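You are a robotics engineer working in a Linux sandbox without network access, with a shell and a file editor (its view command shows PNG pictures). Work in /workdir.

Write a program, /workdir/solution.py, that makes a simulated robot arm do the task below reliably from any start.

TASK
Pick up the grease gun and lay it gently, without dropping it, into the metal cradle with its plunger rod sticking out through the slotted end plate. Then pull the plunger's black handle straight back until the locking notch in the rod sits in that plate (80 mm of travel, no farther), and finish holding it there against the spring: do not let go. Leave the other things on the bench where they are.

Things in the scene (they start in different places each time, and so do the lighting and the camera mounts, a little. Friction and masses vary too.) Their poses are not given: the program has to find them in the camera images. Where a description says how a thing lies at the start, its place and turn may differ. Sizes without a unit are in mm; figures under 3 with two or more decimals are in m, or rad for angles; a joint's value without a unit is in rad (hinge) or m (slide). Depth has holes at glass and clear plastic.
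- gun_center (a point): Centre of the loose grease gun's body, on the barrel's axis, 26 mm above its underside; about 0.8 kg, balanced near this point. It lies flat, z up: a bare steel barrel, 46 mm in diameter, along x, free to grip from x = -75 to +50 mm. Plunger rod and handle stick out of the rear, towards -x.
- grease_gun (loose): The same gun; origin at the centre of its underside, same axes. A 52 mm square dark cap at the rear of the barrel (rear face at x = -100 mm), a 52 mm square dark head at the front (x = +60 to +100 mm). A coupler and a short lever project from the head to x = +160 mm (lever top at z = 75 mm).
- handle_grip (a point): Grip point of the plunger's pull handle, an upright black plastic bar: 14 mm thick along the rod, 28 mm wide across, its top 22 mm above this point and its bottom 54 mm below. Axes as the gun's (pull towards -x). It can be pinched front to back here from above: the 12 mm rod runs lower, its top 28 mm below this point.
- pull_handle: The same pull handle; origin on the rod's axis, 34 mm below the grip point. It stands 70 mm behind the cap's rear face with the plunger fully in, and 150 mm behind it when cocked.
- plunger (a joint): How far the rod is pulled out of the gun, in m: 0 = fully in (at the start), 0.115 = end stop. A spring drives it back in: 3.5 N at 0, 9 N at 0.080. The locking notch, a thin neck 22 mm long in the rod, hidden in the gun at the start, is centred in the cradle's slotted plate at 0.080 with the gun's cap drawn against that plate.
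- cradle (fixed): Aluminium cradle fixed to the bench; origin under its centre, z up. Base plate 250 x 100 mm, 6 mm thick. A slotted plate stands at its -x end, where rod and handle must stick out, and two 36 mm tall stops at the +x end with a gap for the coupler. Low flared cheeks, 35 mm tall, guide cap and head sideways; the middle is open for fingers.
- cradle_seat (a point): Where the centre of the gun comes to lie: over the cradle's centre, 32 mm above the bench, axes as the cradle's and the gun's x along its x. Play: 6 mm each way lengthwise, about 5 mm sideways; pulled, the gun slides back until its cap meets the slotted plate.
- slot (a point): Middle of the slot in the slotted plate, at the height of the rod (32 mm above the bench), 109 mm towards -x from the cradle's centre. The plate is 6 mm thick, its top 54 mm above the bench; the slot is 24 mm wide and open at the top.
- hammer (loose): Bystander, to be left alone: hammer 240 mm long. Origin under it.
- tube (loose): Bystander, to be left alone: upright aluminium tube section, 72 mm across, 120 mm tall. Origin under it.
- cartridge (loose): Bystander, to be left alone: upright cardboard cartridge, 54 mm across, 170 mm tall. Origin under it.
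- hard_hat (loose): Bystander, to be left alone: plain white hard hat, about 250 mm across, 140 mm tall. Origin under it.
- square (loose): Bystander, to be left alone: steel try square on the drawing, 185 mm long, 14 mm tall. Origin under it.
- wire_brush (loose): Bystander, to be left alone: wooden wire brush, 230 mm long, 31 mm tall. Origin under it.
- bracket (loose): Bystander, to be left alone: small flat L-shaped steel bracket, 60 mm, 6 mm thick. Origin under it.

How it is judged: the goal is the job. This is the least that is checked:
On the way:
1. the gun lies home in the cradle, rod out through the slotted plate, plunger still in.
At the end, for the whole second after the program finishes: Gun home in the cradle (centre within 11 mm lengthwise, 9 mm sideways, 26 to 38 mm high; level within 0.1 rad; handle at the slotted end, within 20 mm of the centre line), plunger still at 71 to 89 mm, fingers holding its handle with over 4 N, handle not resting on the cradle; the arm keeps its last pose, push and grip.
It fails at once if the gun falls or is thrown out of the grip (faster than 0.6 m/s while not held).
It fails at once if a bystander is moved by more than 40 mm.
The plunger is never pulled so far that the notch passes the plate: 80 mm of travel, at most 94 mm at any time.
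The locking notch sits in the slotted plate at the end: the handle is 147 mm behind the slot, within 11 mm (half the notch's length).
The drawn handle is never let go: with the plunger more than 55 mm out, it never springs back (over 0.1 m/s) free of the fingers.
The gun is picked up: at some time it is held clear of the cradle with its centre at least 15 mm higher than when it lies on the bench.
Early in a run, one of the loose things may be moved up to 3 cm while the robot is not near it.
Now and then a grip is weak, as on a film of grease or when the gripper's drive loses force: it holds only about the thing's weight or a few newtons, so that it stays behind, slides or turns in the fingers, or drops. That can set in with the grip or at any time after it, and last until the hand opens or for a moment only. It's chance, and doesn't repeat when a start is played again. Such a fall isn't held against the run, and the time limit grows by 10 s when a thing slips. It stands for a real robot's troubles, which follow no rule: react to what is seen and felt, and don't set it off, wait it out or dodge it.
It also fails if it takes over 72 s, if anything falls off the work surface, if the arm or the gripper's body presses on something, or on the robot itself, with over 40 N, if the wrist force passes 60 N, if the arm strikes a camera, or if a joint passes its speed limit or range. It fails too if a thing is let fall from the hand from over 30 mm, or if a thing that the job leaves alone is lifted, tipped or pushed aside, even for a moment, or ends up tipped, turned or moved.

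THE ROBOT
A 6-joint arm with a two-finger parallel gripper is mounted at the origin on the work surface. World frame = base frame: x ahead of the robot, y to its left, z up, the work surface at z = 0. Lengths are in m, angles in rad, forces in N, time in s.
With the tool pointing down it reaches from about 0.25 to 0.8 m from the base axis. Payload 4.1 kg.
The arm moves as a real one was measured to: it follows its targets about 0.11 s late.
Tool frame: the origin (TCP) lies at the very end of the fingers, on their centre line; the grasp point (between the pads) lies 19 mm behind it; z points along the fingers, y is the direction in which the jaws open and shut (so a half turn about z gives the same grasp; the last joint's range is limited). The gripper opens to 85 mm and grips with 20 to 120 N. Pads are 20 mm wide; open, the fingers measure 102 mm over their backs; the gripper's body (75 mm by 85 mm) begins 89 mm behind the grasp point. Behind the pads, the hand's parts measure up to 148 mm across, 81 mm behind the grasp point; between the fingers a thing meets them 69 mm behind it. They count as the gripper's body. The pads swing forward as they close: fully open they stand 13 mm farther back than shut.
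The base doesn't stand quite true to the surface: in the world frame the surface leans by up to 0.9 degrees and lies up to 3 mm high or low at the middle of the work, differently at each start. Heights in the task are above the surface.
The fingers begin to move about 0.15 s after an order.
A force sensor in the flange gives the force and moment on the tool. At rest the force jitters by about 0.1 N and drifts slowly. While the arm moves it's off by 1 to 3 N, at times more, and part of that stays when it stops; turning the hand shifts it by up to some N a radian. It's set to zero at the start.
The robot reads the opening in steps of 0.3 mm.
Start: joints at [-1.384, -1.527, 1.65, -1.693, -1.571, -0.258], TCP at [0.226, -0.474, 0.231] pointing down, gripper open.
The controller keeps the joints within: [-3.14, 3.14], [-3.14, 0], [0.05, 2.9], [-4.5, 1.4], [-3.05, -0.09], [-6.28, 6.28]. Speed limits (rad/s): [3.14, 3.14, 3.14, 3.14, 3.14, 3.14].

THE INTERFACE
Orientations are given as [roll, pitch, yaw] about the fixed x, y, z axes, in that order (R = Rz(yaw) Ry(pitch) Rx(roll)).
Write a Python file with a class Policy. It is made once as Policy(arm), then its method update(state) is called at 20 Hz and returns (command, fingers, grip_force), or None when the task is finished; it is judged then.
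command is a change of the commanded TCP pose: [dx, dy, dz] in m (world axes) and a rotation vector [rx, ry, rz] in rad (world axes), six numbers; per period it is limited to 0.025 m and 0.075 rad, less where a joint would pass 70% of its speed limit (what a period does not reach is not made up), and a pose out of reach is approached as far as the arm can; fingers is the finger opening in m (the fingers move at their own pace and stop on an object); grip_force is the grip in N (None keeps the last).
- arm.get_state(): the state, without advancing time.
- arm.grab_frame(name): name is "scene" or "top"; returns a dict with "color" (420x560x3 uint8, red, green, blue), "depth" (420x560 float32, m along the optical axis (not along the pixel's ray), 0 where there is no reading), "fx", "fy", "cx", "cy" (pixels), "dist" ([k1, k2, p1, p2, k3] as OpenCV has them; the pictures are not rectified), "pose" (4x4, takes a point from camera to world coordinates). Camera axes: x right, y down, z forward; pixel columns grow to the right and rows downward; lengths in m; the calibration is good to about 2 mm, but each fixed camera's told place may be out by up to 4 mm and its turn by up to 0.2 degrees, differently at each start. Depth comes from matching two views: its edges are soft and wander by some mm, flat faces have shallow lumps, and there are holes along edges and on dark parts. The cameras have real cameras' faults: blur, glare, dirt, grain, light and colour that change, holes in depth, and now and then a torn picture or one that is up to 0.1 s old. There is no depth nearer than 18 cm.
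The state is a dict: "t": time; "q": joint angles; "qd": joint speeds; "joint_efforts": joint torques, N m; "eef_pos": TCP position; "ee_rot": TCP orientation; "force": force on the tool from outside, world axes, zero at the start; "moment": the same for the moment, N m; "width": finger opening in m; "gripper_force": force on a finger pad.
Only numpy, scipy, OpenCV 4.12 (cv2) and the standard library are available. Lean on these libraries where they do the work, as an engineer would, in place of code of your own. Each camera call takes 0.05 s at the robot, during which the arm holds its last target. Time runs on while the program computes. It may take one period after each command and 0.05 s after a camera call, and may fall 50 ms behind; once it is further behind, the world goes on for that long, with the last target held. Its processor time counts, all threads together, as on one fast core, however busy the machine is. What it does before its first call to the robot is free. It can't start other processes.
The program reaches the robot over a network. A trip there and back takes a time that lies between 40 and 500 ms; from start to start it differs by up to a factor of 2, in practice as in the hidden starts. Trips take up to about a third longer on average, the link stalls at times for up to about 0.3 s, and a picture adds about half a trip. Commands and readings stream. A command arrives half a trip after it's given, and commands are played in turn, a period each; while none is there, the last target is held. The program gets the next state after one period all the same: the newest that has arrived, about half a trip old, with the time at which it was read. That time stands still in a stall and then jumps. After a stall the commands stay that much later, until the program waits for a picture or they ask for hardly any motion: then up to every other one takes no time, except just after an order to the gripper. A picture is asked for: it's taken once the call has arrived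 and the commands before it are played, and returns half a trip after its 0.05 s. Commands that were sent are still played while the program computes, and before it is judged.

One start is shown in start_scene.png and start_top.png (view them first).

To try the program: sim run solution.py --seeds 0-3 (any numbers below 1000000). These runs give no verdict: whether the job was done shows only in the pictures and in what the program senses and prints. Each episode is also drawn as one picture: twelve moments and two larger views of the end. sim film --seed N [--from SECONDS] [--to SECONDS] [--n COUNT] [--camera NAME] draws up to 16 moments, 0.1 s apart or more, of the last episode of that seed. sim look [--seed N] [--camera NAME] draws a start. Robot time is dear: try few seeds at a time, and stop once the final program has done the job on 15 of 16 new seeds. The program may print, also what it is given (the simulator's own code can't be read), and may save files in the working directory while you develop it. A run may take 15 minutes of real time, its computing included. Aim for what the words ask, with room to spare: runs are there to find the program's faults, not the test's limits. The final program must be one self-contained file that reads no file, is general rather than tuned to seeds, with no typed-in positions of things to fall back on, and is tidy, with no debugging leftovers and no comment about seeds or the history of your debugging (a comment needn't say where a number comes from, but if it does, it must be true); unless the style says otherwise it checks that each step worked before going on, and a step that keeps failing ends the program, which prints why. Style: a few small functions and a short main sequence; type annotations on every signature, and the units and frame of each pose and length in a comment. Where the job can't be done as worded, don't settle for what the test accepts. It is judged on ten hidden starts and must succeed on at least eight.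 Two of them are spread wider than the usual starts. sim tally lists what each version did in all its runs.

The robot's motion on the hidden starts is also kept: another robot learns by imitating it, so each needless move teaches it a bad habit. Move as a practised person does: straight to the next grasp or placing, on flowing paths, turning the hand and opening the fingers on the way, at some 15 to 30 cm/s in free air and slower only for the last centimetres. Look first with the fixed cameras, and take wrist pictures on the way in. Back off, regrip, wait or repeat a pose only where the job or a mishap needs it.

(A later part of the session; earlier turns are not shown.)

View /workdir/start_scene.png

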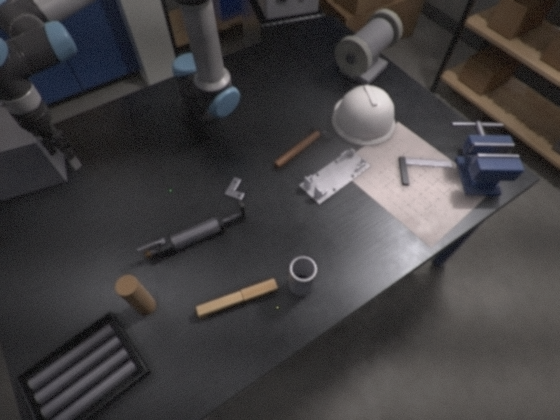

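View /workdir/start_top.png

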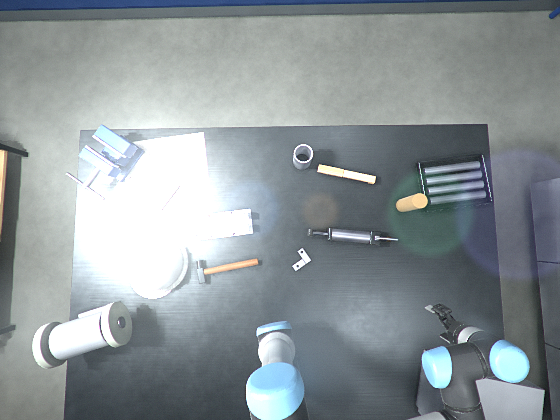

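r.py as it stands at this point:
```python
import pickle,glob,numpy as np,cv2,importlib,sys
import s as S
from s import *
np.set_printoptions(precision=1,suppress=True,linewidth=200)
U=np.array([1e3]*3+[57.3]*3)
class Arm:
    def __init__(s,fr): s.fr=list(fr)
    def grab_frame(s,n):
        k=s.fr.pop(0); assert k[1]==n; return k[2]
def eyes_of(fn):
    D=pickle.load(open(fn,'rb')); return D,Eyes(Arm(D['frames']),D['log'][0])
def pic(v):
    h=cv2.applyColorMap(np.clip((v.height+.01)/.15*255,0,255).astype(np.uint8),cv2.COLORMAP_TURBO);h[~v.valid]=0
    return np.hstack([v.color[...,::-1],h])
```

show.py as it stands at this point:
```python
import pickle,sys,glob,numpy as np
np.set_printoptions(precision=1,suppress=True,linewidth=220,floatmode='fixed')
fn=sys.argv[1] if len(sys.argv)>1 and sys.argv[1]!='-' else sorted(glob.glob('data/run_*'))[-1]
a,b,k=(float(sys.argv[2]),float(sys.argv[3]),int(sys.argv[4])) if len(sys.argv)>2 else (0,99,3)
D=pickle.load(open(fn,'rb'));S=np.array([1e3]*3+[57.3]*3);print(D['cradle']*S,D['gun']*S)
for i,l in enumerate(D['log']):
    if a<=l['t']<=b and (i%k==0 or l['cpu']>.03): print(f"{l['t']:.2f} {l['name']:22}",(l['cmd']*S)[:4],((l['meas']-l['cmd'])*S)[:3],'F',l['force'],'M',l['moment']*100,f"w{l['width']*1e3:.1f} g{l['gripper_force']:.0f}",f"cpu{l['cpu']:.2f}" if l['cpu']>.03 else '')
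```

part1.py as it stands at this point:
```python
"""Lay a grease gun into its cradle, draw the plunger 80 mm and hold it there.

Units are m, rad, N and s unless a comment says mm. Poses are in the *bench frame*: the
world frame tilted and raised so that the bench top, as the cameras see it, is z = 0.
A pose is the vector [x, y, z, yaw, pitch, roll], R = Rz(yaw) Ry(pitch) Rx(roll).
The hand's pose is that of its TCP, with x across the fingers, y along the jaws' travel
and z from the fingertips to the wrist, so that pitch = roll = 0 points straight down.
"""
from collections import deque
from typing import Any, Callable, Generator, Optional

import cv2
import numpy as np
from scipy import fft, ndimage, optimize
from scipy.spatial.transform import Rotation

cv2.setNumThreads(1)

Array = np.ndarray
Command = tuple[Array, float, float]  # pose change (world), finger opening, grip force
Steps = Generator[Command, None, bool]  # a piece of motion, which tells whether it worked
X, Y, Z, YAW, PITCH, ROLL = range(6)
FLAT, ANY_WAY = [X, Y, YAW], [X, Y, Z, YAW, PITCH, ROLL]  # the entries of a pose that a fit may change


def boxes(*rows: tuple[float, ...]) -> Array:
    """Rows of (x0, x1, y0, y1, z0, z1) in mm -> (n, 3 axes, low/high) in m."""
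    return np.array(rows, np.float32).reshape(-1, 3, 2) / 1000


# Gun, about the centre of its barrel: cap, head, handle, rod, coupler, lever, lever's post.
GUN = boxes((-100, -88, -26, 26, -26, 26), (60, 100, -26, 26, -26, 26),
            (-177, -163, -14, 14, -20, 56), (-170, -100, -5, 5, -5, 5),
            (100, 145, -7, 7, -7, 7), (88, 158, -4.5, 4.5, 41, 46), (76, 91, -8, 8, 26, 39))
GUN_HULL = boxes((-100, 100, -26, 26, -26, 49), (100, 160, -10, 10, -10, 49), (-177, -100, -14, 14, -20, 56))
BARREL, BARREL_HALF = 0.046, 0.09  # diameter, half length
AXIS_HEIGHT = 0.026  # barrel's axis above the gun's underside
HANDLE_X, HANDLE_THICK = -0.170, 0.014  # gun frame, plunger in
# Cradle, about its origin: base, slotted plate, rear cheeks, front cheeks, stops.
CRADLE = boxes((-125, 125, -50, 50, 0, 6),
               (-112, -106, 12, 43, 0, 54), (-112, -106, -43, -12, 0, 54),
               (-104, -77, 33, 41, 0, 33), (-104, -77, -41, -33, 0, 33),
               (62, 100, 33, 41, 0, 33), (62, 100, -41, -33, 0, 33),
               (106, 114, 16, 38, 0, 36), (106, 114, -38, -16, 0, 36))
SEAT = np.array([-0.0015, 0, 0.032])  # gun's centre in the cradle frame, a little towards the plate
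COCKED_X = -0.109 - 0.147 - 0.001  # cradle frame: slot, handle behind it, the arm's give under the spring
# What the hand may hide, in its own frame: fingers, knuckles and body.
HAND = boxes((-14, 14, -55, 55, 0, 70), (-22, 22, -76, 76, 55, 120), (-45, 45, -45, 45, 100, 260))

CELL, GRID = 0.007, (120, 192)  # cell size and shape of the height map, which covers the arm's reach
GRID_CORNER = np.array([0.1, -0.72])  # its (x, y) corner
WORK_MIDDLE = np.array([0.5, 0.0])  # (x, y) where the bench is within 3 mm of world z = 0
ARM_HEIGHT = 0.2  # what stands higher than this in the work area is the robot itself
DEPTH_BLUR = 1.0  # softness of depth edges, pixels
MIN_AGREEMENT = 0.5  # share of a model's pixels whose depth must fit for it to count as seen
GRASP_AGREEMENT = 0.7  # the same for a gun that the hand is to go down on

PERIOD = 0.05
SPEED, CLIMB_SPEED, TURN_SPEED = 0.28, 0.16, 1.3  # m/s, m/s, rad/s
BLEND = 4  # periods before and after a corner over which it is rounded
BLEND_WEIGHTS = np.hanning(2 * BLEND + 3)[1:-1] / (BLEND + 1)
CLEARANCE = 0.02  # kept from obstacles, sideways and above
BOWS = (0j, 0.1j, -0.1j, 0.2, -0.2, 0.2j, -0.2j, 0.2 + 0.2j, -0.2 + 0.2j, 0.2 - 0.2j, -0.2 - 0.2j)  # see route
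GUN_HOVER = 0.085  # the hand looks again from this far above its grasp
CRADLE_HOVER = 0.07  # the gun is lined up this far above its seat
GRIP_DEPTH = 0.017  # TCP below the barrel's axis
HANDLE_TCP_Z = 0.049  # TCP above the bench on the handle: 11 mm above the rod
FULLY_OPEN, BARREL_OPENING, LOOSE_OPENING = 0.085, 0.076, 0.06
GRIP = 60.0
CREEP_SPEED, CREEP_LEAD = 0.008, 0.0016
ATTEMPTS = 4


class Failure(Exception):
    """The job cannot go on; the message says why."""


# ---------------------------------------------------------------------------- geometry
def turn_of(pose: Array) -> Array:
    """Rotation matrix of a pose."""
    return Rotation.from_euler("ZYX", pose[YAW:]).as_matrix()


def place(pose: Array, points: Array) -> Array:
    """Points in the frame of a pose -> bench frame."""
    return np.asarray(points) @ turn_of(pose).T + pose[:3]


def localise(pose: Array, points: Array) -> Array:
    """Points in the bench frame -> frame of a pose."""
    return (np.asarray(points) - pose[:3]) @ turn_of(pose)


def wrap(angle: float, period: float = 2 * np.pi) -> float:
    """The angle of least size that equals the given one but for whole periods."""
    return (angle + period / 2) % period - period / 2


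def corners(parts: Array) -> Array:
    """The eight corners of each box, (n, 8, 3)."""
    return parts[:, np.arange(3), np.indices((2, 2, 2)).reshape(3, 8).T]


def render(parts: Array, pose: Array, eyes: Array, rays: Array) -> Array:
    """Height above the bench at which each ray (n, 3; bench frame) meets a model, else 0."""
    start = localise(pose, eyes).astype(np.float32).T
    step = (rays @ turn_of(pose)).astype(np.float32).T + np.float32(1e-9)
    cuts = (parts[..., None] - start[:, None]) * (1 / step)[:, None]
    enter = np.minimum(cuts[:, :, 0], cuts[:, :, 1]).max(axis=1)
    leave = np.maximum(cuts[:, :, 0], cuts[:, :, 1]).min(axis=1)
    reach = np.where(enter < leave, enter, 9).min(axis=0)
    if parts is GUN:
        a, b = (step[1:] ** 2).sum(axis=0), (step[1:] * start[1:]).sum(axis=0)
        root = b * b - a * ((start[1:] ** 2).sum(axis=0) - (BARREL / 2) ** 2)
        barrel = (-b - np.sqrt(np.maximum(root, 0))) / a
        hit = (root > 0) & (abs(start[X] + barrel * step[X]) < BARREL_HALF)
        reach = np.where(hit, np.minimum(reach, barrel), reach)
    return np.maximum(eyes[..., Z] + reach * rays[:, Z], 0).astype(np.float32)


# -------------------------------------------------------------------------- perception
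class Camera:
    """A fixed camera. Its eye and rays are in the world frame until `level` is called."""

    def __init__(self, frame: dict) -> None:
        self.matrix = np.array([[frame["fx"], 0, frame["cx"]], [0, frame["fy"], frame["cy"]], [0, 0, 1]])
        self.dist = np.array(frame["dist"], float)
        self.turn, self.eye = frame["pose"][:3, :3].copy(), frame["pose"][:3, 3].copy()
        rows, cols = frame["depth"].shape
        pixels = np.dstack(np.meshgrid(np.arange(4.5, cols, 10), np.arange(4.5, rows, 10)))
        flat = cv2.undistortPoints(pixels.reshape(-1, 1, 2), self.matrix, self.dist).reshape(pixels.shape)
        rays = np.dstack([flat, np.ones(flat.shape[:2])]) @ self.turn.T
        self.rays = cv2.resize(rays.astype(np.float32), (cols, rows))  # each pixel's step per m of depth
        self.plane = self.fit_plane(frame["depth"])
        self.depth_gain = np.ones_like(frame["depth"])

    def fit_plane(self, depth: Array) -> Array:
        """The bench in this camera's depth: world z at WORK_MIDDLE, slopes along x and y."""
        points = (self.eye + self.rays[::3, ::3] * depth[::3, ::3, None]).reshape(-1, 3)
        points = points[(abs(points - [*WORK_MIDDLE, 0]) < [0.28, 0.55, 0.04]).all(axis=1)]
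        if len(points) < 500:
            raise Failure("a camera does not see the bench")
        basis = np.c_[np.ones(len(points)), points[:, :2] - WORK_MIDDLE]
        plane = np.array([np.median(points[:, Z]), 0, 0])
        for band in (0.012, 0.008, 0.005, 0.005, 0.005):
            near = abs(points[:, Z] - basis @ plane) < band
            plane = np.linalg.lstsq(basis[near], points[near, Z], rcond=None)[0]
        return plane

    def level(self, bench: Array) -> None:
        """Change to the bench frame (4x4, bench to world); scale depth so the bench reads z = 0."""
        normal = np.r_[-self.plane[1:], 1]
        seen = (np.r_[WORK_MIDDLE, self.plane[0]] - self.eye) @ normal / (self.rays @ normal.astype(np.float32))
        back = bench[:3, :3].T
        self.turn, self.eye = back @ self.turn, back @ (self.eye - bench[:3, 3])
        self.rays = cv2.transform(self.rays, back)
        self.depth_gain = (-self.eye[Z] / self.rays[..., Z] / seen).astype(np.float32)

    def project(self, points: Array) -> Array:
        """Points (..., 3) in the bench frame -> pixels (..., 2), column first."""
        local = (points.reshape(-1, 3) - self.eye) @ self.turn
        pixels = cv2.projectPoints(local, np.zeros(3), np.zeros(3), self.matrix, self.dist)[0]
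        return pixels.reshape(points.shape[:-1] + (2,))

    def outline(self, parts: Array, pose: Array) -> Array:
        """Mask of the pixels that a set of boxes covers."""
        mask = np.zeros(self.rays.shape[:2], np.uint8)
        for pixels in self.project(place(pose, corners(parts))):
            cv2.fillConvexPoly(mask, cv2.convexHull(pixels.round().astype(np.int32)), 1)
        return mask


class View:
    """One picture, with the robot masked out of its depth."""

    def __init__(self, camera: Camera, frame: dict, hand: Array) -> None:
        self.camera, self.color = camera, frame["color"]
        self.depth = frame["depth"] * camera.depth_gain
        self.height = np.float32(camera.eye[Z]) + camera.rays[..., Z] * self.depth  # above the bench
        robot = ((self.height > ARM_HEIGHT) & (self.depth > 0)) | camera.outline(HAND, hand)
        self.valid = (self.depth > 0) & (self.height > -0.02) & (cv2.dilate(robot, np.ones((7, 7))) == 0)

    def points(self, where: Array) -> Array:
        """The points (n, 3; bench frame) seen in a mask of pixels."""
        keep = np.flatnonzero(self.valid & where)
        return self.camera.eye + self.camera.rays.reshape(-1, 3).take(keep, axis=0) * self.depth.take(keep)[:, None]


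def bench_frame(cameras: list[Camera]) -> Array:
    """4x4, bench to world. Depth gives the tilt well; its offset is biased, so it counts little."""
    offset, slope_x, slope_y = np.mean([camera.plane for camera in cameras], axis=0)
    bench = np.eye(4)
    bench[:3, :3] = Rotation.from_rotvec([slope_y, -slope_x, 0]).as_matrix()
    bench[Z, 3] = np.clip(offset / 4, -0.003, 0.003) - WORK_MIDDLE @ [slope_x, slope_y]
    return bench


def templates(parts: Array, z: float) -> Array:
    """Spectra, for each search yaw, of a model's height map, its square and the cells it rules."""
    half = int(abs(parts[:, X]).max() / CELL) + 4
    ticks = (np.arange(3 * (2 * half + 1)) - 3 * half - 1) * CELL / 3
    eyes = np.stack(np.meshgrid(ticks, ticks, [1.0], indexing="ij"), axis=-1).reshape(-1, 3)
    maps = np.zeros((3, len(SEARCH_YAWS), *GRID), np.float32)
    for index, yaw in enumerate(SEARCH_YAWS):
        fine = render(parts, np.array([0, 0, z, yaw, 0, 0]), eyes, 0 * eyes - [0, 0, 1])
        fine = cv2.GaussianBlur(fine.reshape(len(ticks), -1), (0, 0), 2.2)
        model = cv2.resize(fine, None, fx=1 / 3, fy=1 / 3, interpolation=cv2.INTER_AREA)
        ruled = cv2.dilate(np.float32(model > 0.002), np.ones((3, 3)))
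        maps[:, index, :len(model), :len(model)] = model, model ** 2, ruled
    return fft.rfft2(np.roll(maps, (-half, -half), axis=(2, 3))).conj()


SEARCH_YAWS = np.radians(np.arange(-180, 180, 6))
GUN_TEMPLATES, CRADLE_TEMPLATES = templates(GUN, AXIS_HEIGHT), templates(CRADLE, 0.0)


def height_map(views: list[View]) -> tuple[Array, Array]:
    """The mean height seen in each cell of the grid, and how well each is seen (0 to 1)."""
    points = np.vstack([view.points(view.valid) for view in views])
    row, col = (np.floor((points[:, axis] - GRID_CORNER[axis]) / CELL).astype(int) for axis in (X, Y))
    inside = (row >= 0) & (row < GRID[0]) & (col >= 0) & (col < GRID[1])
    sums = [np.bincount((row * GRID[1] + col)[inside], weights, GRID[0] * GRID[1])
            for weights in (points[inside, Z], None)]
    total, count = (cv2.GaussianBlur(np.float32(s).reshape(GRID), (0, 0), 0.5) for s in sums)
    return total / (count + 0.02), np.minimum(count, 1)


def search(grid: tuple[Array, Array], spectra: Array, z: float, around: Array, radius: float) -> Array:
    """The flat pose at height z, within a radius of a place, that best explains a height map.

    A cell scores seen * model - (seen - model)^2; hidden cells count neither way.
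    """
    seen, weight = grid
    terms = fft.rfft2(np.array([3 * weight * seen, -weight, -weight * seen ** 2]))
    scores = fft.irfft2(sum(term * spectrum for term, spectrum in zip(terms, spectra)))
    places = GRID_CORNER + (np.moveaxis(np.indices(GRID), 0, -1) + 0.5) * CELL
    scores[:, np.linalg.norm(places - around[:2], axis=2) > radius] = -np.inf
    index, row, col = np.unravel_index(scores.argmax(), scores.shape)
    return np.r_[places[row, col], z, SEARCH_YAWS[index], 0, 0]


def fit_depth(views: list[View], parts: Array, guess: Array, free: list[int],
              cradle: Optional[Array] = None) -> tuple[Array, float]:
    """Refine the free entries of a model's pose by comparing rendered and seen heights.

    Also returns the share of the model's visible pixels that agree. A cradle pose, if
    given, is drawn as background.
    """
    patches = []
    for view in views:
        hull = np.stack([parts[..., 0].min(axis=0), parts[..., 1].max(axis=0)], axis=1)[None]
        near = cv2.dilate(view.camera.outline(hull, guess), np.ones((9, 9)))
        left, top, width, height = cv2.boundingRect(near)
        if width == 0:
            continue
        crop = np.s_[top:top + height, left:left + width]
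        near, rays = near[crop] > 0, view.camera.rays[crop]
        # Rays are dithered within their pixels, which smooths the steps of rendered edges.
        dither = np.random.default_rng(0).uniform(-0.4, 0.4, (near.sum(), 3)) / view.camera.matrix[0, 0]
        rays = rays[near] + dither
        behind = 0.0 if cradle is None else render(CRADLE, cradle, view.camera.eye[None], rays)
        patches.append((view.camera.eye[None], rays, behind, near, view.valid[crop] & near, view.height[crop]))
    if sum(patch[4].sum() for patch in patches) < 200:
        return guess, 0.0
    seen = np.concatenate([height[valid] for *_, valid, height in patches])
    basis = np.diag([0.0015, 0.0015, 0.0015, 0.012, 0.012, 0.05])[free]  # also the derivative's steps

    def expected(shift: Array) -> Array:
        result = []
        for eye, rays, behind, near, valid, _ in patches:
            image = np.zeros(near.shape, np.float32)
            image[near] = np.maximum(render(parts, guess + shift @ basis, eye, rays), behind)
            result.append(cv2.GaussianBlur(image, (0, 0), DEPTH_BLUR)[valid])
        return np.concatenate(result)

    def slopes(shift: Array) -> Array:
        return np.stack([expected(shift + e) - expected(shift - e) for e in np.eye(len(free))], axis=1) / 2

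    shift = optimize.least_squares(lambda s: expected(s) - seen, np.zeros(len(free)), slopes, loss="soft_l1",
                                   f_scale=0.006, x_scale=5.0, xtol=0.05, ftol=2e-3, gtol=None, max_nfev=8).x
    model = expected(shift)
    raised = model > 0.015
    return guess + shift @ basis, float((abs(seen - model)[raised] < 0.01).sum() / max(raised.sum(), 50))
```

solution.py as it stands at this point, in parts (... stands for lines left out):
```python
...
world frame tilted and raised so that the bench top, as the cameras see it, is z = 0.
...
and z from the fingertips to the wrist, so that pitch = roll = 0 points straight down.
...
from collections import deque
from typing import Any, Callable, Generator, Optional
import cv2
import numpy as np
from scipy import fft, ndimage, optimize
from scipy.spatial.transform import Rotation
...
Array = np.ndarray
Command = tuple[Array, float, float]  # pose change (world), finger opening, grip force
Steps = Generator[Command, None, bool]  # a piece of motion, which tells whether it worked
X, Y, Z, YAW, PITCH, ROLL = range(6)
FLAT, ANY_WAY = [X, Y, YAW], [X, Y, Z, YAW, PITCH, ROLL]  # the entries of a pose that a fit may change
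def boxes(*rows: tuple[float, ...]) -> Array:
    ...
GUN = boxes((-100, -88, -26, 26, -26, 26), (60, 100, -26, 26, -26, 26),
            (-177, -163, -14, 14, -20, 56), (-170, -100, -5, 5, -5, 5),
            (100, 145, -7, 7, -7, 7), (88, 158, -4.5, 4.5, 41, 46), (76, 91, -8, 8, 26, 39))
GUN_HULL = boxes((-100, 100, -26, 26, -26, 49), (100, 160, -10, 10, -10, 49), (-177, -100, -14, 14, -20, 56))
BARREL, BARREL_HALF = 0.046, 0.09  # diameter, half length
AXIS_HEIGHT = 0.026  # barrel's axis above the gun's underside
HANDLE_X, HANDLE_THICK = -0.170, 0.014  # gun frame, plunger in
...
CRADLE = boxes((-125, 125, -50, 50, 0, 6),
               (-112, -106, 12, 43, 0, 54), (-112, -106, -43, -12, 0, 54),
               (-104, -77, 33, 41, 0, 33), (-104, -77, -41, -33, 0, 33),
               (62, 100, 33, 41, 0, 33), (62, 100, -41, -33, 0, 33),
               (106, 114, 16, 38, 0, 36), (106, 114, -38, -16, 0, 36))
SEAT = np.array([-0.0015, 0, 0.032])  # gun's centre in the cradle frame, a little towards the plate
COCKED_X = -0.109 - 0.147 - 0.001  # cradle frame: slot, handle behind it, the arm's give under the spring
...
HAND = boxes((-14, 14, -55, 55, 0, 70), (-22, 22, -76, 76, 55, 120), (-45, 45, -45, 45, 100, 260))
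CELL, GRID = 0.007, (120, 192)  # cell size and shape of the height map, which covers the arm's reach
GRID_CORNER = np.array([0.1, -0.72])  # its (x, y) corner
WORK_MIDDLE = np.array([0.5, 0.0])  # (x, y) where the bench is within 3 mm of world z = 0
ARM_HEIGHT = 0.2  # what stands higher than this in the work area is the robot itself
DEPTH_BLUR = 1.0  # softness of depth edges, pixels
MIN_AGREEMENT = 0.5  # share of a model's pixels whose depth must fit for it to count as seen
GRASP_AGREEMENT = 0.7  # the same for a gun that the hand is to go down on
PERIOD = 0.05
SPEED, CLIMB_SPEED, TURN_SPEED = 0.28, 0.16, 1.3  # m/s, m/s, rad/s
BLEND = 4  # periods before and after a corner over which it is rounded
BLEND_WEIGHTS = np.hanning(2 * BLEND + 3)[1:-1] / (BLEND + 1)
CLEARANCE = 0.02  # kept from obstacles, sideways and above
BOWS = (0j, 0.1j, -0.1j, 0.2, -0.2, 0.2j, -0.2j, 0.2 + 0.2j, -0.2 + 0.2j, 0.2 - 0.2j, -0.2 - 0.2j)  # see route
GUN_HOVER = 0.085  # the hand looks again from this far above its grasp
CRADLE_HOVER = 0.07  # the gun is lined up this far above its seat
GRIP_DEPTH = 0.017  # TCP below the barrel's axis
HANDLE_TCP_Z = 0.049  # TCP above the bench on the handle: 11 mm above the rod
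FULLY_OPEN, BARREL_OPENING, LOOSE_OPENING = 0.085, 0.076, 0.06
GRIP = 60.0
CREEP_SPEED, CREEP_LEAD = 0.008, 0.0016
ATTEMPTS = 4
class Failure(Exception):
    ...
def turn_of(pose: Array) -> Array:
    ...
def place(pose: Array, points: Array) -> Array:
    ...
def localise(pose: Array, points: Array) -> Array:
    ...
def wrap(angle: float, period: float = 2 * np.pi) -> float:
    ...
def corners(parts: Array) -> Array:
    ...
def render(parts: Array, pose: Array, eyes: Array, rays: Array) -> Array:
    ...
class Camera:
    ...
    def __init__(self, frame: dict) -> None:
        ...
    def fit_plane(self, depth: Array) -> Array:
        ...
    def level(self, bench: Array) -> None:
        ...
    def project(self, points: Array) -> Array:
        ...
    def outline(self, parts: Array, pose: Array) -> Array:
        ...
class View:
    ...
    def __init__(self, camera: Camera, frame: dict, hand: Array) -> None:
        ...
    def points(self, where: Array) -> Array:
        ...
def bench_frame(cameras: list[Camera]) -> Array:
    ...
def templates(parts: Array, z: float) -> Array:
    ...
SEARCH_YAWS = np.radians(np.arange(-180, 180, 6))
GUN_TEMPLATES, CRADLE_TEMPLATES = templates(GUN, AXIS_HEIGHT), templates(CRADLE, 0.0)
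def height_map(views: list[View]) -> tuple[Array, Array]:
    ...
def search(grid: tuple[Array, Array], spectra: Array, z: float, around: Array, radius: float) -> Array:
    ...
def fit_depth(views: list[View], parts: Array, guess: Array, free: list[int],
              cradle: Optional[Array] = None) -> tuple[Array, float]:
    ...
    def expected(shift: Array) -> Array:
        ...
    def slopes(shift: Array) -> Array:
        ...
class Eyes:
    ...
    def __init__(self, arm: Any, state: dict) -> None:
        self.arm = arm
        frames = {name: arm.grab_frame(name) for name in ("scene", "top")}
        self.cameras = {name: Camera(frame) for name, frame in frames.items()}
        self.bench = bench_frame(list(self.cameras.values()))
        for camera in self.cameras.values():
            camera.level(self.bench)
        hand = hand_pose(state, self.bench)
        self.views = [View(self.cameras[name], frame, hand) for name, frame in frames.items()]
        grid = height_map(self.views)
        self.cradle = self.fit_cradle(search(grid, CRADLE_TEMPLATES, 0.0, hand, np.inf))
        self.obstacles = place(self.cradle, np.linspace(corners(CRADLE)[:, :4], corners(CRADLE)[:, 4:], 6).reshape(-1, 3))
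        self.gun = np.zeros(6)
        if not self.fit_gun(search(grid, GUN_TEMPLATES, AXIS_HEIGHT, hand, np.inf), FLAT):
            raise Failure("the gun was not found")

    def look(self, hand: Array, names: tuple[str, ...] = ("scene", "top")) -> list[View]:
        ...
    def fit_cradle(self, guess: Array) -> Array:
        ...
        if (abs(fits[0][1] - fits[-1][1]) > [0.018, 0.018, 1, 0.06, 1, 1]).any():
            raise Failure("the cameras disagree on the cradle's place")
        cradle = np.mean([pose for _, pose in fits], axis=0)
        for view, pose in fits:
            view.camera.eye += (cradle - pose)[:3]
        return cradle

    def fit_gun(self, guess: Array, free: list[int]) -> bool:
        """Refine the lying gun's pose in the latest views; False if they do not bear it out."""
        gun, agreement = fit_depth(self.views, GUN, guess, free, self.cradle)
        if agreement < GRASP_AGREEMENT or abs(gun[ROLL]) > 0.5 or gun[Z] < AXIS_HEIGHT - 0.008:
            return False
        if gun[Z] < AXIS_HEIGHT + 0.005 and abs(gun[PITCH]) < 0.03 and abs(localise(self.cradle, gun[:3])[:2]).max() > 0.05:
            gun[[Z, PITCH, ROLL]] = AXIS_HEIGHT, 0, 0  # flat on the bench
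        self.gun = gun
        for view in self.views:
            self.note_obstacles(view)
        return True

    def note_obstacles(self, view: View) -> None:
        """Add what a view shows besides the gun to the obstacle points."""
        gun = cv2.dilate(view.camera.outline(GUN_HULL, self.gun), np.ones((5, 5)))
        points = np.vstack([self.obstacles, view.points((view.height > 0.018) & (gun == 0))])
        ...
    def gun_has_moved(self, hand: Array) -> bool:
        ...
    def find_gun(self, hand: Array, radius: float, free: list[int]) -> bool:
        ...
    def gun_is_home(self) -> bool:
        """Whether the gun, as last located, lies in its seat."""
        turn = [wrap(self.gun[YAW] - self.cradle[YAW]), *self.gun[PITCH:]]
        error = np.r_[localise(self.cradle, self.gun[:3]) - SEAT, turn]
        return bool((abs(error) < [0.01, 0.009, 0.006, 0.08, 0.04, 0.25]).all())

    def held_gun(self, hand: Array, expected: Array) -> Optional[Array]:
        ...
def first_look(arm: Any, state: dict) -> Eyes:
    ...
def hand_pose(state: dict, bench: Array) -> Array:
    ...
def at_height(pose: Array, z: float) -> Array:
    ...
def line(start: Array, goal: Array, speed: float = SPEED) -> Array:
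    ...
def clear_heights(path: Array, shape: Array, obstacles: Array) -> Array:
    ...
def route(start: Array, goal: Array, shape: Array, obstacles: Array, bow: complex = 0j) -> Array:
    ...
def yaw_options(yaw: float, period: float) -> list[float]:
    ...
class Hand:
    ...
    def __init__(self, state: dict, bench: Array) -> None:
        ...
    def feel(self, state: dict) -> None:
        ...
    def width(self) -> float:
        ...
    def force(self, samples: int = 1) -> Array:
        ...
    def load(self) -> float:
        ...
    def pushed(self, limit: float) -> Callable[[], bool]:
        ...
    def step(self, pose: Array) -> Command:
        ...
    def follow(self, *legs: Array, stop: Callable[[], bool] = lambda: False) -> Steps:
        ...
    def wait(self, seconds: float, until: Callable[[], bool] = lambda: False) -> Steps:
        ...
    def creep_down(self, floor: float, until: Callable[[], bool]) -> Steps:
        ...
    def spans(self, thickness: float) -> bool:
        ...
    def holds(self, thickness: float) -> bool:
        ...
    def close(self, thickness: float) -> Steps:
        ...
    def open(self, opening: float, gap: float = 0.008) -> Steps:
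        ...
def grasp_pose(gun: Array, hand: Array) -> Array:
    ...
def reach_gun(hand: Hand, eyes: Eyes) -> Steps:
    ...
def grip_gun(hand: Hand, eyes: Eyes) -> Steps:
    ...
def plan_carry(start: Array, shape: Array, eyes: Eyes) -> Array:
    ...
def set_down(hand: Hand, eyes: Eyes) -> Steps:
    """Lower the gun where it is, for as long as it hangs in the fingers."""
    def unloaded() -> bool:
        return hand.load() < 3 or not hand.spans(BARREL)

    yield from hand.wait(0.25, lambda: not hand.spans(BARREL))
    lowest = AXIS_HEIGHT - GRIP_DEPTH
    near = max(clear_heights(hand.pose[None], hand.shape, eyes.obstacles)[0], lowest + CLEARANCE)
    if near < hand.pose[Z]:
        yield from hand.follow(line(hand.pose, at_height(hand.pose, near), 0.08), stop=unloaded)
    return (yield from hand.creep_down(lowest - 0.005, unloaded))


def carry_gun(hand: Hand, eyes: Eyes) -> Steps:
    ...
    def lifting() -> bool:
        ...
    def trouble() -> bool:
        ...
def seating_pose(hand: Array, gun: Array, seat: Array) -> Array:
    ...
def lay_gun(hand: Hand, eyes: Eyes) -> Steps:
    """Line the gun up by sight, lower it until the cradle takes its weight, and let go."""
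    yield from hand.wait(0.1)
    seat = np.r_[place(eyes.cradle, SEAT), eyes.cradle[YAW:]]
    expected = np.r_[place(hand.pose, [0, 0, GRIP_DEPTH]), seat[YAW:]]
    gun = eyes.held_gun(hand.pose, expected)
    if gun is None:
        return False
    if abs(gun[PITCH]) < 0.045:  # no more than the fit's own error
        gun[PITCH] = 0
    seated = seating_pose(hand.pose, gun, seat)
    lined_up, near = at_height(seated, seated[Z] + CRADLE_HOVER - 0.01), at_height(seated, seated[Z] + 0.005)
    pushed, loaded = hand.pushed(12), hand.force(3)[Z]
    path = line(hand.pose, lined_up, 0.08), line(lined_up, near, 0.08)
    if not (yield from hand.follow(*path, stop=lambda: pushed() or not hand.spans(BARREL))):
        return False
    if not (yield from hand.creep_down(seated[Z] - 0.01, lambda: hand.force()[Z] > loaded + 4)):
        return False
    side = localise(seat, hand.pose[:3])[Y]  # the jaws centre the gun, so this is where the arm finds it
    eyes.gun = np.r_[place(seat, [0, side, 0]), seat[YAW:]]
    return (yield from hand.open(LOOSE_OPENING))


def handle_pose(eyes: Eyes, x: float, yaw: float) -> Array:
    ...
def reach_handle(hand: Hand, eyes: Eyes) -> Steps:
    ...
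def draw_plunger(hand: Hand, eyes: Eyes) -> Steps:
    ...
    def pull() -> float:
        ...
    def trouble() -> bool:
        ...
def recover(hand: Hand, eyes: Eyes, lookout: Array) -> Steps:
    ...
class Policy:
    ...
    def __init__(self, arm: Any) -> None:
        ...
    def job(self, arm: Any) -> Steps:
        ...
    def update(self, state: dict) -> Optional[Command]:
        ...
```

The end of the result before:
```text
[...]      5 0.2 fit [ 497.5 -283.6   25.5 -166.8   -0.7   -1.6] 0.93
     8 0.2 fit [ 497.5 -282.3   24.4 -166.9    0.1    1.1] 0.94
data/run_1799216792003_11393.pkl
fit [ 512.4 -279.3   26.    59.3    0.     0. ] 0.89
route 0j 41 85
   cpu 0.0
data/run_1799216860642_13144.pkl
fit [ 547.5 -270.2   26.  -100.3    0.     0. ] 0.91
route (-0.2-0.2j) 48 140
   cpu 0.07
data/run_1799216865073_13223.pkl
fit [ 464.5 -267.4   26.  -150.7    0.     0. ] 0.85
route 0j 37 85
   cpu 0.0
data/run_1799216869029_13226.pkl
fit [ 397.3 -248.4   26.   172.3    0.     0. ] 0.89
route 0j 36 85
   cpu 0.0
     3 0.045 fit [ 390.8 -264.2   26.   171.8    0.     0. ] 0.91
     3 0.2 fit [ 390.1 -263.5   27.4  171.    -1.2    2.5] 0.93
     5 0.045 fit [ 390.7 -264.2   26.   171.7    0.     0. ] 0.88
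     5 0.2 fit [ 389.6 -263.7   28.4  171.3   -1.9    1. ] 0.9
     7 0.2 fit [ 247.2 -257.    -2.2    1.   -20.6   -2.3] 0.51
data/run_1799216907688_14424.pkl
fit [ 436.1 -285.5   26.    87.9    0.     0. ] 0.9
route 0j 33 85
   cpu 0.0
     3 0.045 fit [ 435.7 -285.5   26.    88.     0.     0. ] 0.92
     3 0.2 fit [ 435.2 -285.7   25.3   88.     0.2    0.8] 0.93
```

```bash
cd /workdir; python - <<'E'
def rep(a,b):
    global s
    assert s.count(a)==1,a
    s=s.replace(a,b)
s=open('part2.py').read()
rep(s[s.index('        if gun[Z] < AXIS_HEIGHT + 0.005 and'):s.index('        for view in self.views:\n            self.note_obs')],'''        self.gun = gun
        if gun[Z] < AXIS_HEIGHT + 0.005 and abs(gun[PITCH]) < LEVEL and not self.gun_is_home():
            self.gun[[Z, PITCH, ROLL]] = AXIS_HEIGHT, 0, 0  # flat on the bench
''')
rep("abs(gun[PITCH]) < 0.045:  # no more than the fit's own error","abs(gun[PITCH]) < LEVEL:")
rep("0.08, 0.04, 0.25]","0.08, LEVEL, 0.25]")
open('part2.py','w').write(s)
s=open('part1.py').read()
rep("\nPERIOD =","LEVEL = 0.045  # a fitted pitch below this is within the fit's own error\n\nPERIOD =")
open('part1.py','w').write(s)
E
cat part1.py part2.py > s.py
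cat > fake.py <<'E'

_Q=Policy
class Policy(_Q):
    a=b=0
    def update(s,st):
        n=s.log[-1]['name'] if s.log else ''; h=s.hand
        if s.a==0 and n=='carry_gun/follow' and np.linalg.norm((h.pose-s.eyes.gun)[:2])>.06: s.a=1; print('fake weak carry',st['t'])
        if s.b==0 and n=='draw_plunger/follow' and localise(s.eyes.cradle,h.pose[:3])[0]<-.235: s.b=1; print('fake weak handle',st['t'])
        if s.a==1 and h.opening>0: s.a=2
        if s.b==1 and h.opening>0: s.b=2
        if 1 in (s.a,s.b): st=dict(st,gripper_force=19.)
        return _Q.update(s,st)
E
cat > fake2.py <<'E'

_Q=Policy
class Policy(_Q):
    a=0
    def update(s,st):
        n=s.log[-1]['name'] if s.log else ''; h=s.hand
        if s.a==0 and n=='carry_gun/follow' and len([l for l in s.log if l['name']==n])>7: s.a=1; print('fake weak lift',st['t'])
        if s.a==1 and h.opening>0: s.a=2
        if s.a==2 and n=='lay_gun/follow' and h.pose[2]<.028: s.a=3; print('let slip into cradle',st['t']); s.t0=st['t']
        if s.a==1: st=dict(st,gripper_force=19.)
        if s.a==3:
            st=dict(st,width=.02)
            if h.opening>0: s.a=4
        return _Q.update(s,st)
E
cat s.py hook.py fake.py > dev1.py; cat s.py hook.py fake2.py > dev2.py; sim run dev1.py --seeds 13 & sleep 1; wait; sim run dev2.py --seeds 16
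cat > t4.py <<'E'
from r import *
for fn in sorted(glob.glob('data/run_*'))[8:]:
    D,e=eyes_of(fn); fr=D['frames']
    V=lambda i:View(e.cameras[fr[i][1]],fr[i][2],fr[i][3])
    a=e.views[0]
    for i in (2,len(fr)-2):
        b=V(i);m=(a.valid&b.valid&(abs(a.height-b.height)>.012)).astype(np.uint8);m=cv2.morphologyEx(m,cv2.MORPH_OPEN,np.ones((2,2)))
        n,l,st,c=cv2.connectedComponentsWithStats(m)
        out=[]
        for k in range(1,n):
            if st[k,4]>40:
                v=a if a.height[l==k].mean()>b.height[l==k].mean() else b
                p=v.points(l==k).mean(0)
                if .3<p[0]<.95 and abs(p[1])<.65 and np.linalg.norm((p-e.gun)[:2])>.2 and np.linalg.norm((p-e.cradle)[:2])>.27: out.append(((p*1e3).round(),st[k,4]))
        print('  ',i,out)
E
python t4.py | grep -v fit
```

```text
seed 13: ran (27.61 s)
  peaks (forces smoothed over 0.04 s; joint_speed as a share of its limit): {'wrist_N': 13.4, 'joint_speed': 0.52}
  printed:
    fit [ 503.7 -256.3   26.  -167.2    0.     0. ] 0.91
    changed 1102 0.619
    fit [ 498.  -282.8   26.  -167.3    0.     0. ] 0.9
    route 0j 35 85
    fake weak carry 4.9833
    carry_gun failed at 5.0 s.
    fit [ 501.9 -213.9   26.5  177.4   -1.7   -0.9] 0.91
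    changed 892 0.012
    route 0j 30 85
    held [-1.2 -0.1 -2.6  0.2 -0.9  0. ] 0.73
    touch -1.9
    fake weak handle 22.1167
    The handle is not held as it should be: easing it back in.
    Done: the handle is held at the notch against 9.9 N.
    END gun in cradle [-6.4 -0.1 32. ] 0.1 0.88 hand [-256.    -1.3   49.1] yaw -0.15
    /workdir/data/run_1799217117147_21001.pkl
seed 13 drawn, picture: /workdir/pics/film_27_13.png
1 run
seed 16: ran (25.2 s)
  peaks (forces smoothed over 0.04 s; joint_speed as a share of its limit): {'wrist_N': 21.1, 'joint_speed': 0.45}
  printed:
    fit [ 397.3 -248.4   26.   172.3    0.     0. ] 0.89
    changed 820 0.556
    fit [ 390.8 -264.2   26.   171.8    0.     0. ] 0.91
    route 0j 37 85
    fake weak lift 4.2667
    The grip failed in the lift: gripping anew.
    held [ 1.1  0.7 -2.9 -0.1 -1.8  0. ] 0.73
    let slip into cradle 13.0417
    lay_gun failed at 13.0 s.
    fit [573.3 187.9  24.1 -95.1  -1.9   4.3] 0.63
    fit [577.5 205.9  30.5  84.4   0.5   1.2] 0.89
    Done: the handle is held at the notch against 8.8 N.
    END gun in cradle [-6.2  3.3 32. ] -0.1 0.89 hand [-255.9    4.    49.2] yaw -0.1
    /workdir/data/run_1799217219707_22219.pkl
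seed 16 drawn, picture: /workdir/pics/film_28_16.png
1 run
   2 []
Traceback (most recent call last):
  File "/workdir/t4.py", line 14, in <module>
    if .3<p[0]<.95 and abs(p[1])<.65 and np.linalg.norm((p-e.gun)[:2])>.2 and np.linalg.norm((p-e.cradle)[:2])>.27: out.append(((p*1e3).round(),st[k,4]))
                                                         ~^~~~~~
ValueError: operands could not be broadcast together with shapes (3,) (6,)
```

```bash
cd /workdir; python - <<'E'
def rep(a,b):
    global s
    assert s.count(a)==1,a
    s=s.replace(a,b)
s=open('part2.py').read()
rep(s[s.index('    def fit_gun'):s.index("        print('fit'")],'''    def fit_gun(self, guess: Array, free: list[int]) -> bool:
        """Locate the lying gun in the latest views; False if they do not bear it out.

        Unless the guess fits very well, the gun is also tried end for end, and in its seat.
        """
        gun, agreement = guess, 0.0
        for start in (guess, guess + [0, 0, 0, np.pi, 0, 0], self.seat):
            if agreement < SURE_AGREEMENT:
                fit = fit_depth(self.views, GUN, start, free, self.cradle)
                gun, agreement = max((gun, agreement), fit, key=lambda pair: pair[1])
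''')
rep("        self.obstacles = place(self.cradle, np.lin","        self.seat = np.r_[place(self.cradle, SEAT), self.cradle[YAW:]]\n        self.obstacles = place(self.cradle, np.lin")
rep("    seat = np.r_[place(eyes.cradle, SEAT), eyes.cradle[YAW:]]\n","    seat = eyes.seat\n")
rep("lowest + CLEARANCE)","lowest + 0.012)")
open('part2.py','w').write(s)
s=open('part1.py').read()
rep("GRASP_AGREEMENT = 0.7  # the same for a gun that the hand is to go down on","GRASP_AGREEMENT, SURE_AGREEMENT = 0.7, 0.82  # the same, to go down on the gun, and to rule out other poses")
open('part1.py','w').write(s)
E
cat part1.py part2.py > s.py; sed -i 's/(p-e.gun)\[:2\]/p[:2]-e.gun[:2]/; s/(p-e.cradle)\[:2\]/p[:2]-e.cradle[:2]/' t4.py; python t4.py | grep -v fit
cat > t5.py <<'E'
from r import *
D,e=eyes_of('data/run_1799217219707_22219.pkl');fr=D['frames'];print([f[:2] for f in fr])
e.arm=Arm(fr[7:]);print(e.find_gun(fr[7][3],.2,ANY_WAY),e.gun_is_home())
E
python t5.py; python show.py data/run_1799217117147_21001.pkl 21.5 27 2 | cut -c1-160
```

```text
   2 []
   5 []
   2 []
   5 []
   2 []
   13 []
   2 []
   5 []
   2 []
   5 []
   2 []
   5 []
   2 []
   12 []
   2 []
   8 []
   2 []
   10 []
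   2 []
   11 []
fit [ 397.3 -248.4   26.   172.3    0.     0. ] 0.89
[(0, 'scene'), (0, 'top'), (31, 'scene'), (31, 'scene'), (31, 'top'), (219, 'scene'), (219, 'top'), (261, 'scene'), (261, 'top'), (325, 'scene'), (325, 'top'), (437, 'scene'), (437, 'top')]
fit [577.2 207.5  30.3  84.3  -0.5   1.9] 0.89
True True
[543.9 194.2   0.0  81.3   0.0   0.0] [544.8 192.5  32.0  81.3   0.0   0.0]
21.52 draw_plunger/follow    [516.4   6.7  49.0  -8.7] [ 2.6 15.6  0.2] F [2.1 0.6 3.3] M [49.9 -9.1  0.6] w11.6 g62 
21.62 draw_plunger/follow    [515.0  -2.2  49.0  -8.7] [ 3.2 19.7  0.2] F [3.2 3.0 2.3] M [106.5 -39.6   3.0] w11.6 g62 
21.72 draw_plunger/follow    [513.7 -11.1  49.0  -8.7] [ 3.5 21.3  0.2] F [2.4 3.2 3.1] M [118.9 -26.4   3.1] w11.6 g62 
21.82 draw_plunger/follow    [512.3 -20.0  49.0  -8.7] [ 3.5 21.7  0.2] F [3.5 3.7 3.5] M [133.9 -29.7   5.6] w11.6 g62 
21.92 draw_plunger/follow    [510.9 -28.9  49.0  -8.7] [ 3.6 21.8  0.2] F [3.1 4.5 2.9] M [150.2 -36.4   7.4] w11.6 g62 
22.02 draw_plunger/follow    [509.6 -37.8  49.0  -8.7] [ 3.6 21.8  0.2] F [3.5 4.7 3.3] M [168.3 -41.7   9.9] w11.6 g62 
22.12 draw_plunger/follow    [508.9 -42.1  49.0  -8.7] [ 2.9 17.4  0.2] F [4.1 4.8 2.8] M [186.4 -46.0  10.2] w11.6 g19 
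22.22 draw_plunger/follow    [509.1 -40.8  49.0  -8.7] [1.3 7.2 0.2] F [4.5 5.9 3.3] M [203.0 -52.0   9.1] w11.6 g19 
22.32 draw_plunger/follow    [509.8 -36.3  49.0  -8.7] [-0.3 -3.4  0.2] F [4.0 5.5 3.3] M [200.4 -50.9  11.0] w11.6 g19 
22.42 draw_plunger/follow    [511.0 -28.8  49.0  -8.7] [ -1.5 -11.4   0.2] F [3.7 5.0 3.6] M [183.4 -47.5   9.3] w11.6 g19 
22.52 draw_plunger/follow    [512.3 -20.0  49.0  -8.7] [ -2.4 -17.1   0.2] F [3.0 4.4 3.8] M [174.8 -46.3  10.8] w11.6 g19 
22.62 draw_plunger/follow    [513.7 -11.1  49.0  -8.7] [ -2.8 -19.8   0.2] F [2.4 3.2 2.8] M [162.4 -44.0  12.0] w11.6 g19 
22.72 draw_plunger/follow    [515.0  -2.2  49.0  -8.7] [ -2.9 -20.5   0.2] F [3.9 3.3 3.1] M [149.2 -39.3   8.8] w11.6 g19 
22.82 draw_plunger/follow    [516.4   6.7  49.0  -8.7] [ -2.9 -20.7   0.2] F [3.7 3.0 3.5] M [129.1 -34.6   8.0] w11.6 g19 
22.92 draw_plunger/follow    [517.7  15.1  49.0  -8.7] [ -2.8 -20.3   0.3] F [3.0 1.9 3.1] M [110.7 -34.6  10.3] w11.6 g19 
23.02 draw_plunger/follow    [518.6  21.3  49.0  -8.7] [ -2.4 -17.6   0.3] F [2.9 1.9 2.1] M [ 95.4 -39.9   8.0] w11.6 g19 
23.12 draw_plunger/follow    [519.0  24.0  49.0  -8.7] [ -1.5 -11.9   0.3] F [3.4 1.1 2.3] M [ 81.6 -44.9  12.2] w11.6 g19 
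23.22 draw_plunger/follow    [519.1  24.5  49.0  -8.7] [-0.6 -5.6  0.3] F [ 0.6 -6.1  2.8] M [-122.9   29.4    9.1] w11.6 g19 
23.32 open/wait              [519.1  24.5  49.0  -8.7] [-0.1 -1.9  0.3] F [ 1.3 -4.1  3.1] M [-44.3   7.8   7.9] w11.6 g62 
23.42 open/wait              [519.1  24.5  49.0  -8.7] [ 0.2 -0.6  0.3] F [ 0.7 -4.1  3.5] M [-48.6  10.3   8.3] w11.6 g62 
23.52 open/wait              [519.1  24.5  49.0  -8.7] [ 0.2 -0.3  0.2] F [ 0.8 -3.0 -1.4] M [-36.1   2.0   7.3] w13.1 g27 
23.62 open/wait              [519.1  24.5  49.0  -8.7] [-0.0 -0.0  0.0] F [ 1.8 -2.8  0.6] M [-3.7  0.6  7.0] w27.5 g0 
23.72 close/wait             [519.1  24.5  49.0  -8.7] [ 0.0 -0.0  0.0] F [ 1.6 -2.7  0.6] M [-2.6  0.6  7.2] w42.4 g0 
23.82 close/wait             [519.1  24.5  49.0  -8.7] [0.0 0.0 0.0] F [ 1.4 -2.8  0.7] M [-1.7 -0.0  7.4] w45.0 g0 
23.92 close/wait             [519.1  24.5  49.0  -8.7] [ 0.0 -0.0  0.0] F [ 1.3 -2.7  0.5] M [-0.8 -1.8  7.6] w43.7 g0 
24.02 close/wait             [519.1  24.5  49.0  -8.7] [0.0 0.0 0.0] F [ 1.5 -2.9  0.5] M [ 0.2 -0.7  5.9] w29.0 g0 
24.12 close/wait             [519.1  24.5  49.0  -8.7] [ 0.0 -0.0  0.0] F [ 0.6 -3.4  1.7] M [-80.1  16.1   4.0] w14.1 g2 
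24.22 draw_plunger/follow    [519.0  24.0  49.0  -8.7] [0.3 0.4 0.2] F [ 1.4 -2.6  2.2] M [-12.3  -8.9   1.0] w11.6 g62 
24.32 draw_plunger/follow    [518.6  21.3  49.0  -8.7] [0.7 3.1 0.2] F [ 1.5 -2.6  2.4] M [-11.0 -10.9   0.7] w11.6 g62 
24.42 draw_plunger/follow    [517.7  15.1  49.0  -8.7] [1.6 9.1 0.2] F [ 1.7 -0.7  2.2] M [ 43.2 -13.1   1.2] w11.6 g62 
24.52 draw_plunger/follow    [516.4   6.7  49.0  -8.7] [ 2.6 15.6  0.2] F [2.3 0.3 2.7] M [50.1 -9.6  2.3] w11.6 g62 
24.62 draw_plunger/follow    [515.0  -2.2  49.0  -8.7] [ 3.2 19.7  0.2] F [3.3 2.8 1.0] M [109.3 -40.7   4.0] w11.6 g62 
24.72 draw_plunger/follow    [513.7 -11.1  49.0  -8.7] [ 3.5 21.3  0.2] F [2.4 2.5 2.7] M [118.7 -26.9   4.4] w11.6 g62 
24.82 draw_plunger/follow    [512.3 -20.0  49.0  -8.7] [ 3.5 21.7  0.2] F [2.3 3.3 3.1] M [132.7 -31.2   3.8] w11.6 g62 
24.92 draw_plunger/follow    [510.9 -28.9  49.0  -8.7] [ 3.6 21.8  0.2] F [3.9 5.0 3.2] M [148.3 -39.6   4.6] w11.6 g62 
25.02 draw_plunger/follow    [509.6 -37.8  49.0  -8.7] [ 3.6 21.8  0.2] F [3.2 5.0 3.5] M [166.0 -42.8   6.2] w11.6 g62 
25.12 draw_plunger/follow    [508.2 -46.6  49.0  -8.7] [ 3.6 21.8  0.2] F [3.8 5.9 3.0] M [182.2 -52.6   4.0] w11.6 g62 
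25.22 draw_plunger/follow    [507.1 -54.1  49.0  -8.7] [ 3.4 20.5  0.2] F [3.7 6.0 2.9] M [199.2 -54.8   4.3] w11.6 g62 
25.32 draw_plunger/follow    [506.4 -58.6  49.0  -8.7] [ 2.7 16.2  0.2] F [3.8 7.0 3.0] M [216.8 -57.5   0.9] w11.6 g62 
25.42 draw_plunger/follow    [506.2 -59.9  49.0  -8.7] [1.7 9.7 0.2] F [4.1 6.3 2.3] M [230.3 -65.8   3.3] w11.6 g62 
25.52 draw_plunger/wait      [506.2 -60.0  49.0  -8.7] [0.9 4.3 0.1] F [3.3 6.1 2.9] M [237.5 -63.7   5.3] w11.6 g62 
25.62 draw_plunger/wait      [506.2 -60.0  49.0  -8.7] [0.5 1.8 0.1] F [4.8 7.3 2.5] M [242.1 -67.9   2.1] w11.6 g62 
25.72 draw_plunger/wait      [506.2 -60.0  49.0  -8.7] [0.4 1.1 0.1] F [4.6 7.5 2.5] M [245.2 -70.8   0.6] w11.6 g62 
25.82 draw_plunger/wait      [506.2 -60.0  49.0  -8.7] [0.4 1.0 0.1] F [4.7 7.4 2.6] M [245.1 -70.6   0.5] w11.6 g62 
25.92 job                    [506.2 -60.0  49.0  -8.7] [0.3 1.0 0.1] F [4.6 7.5 2.6] M [245.4 -72.0  -0.5] w11.6 g62
```

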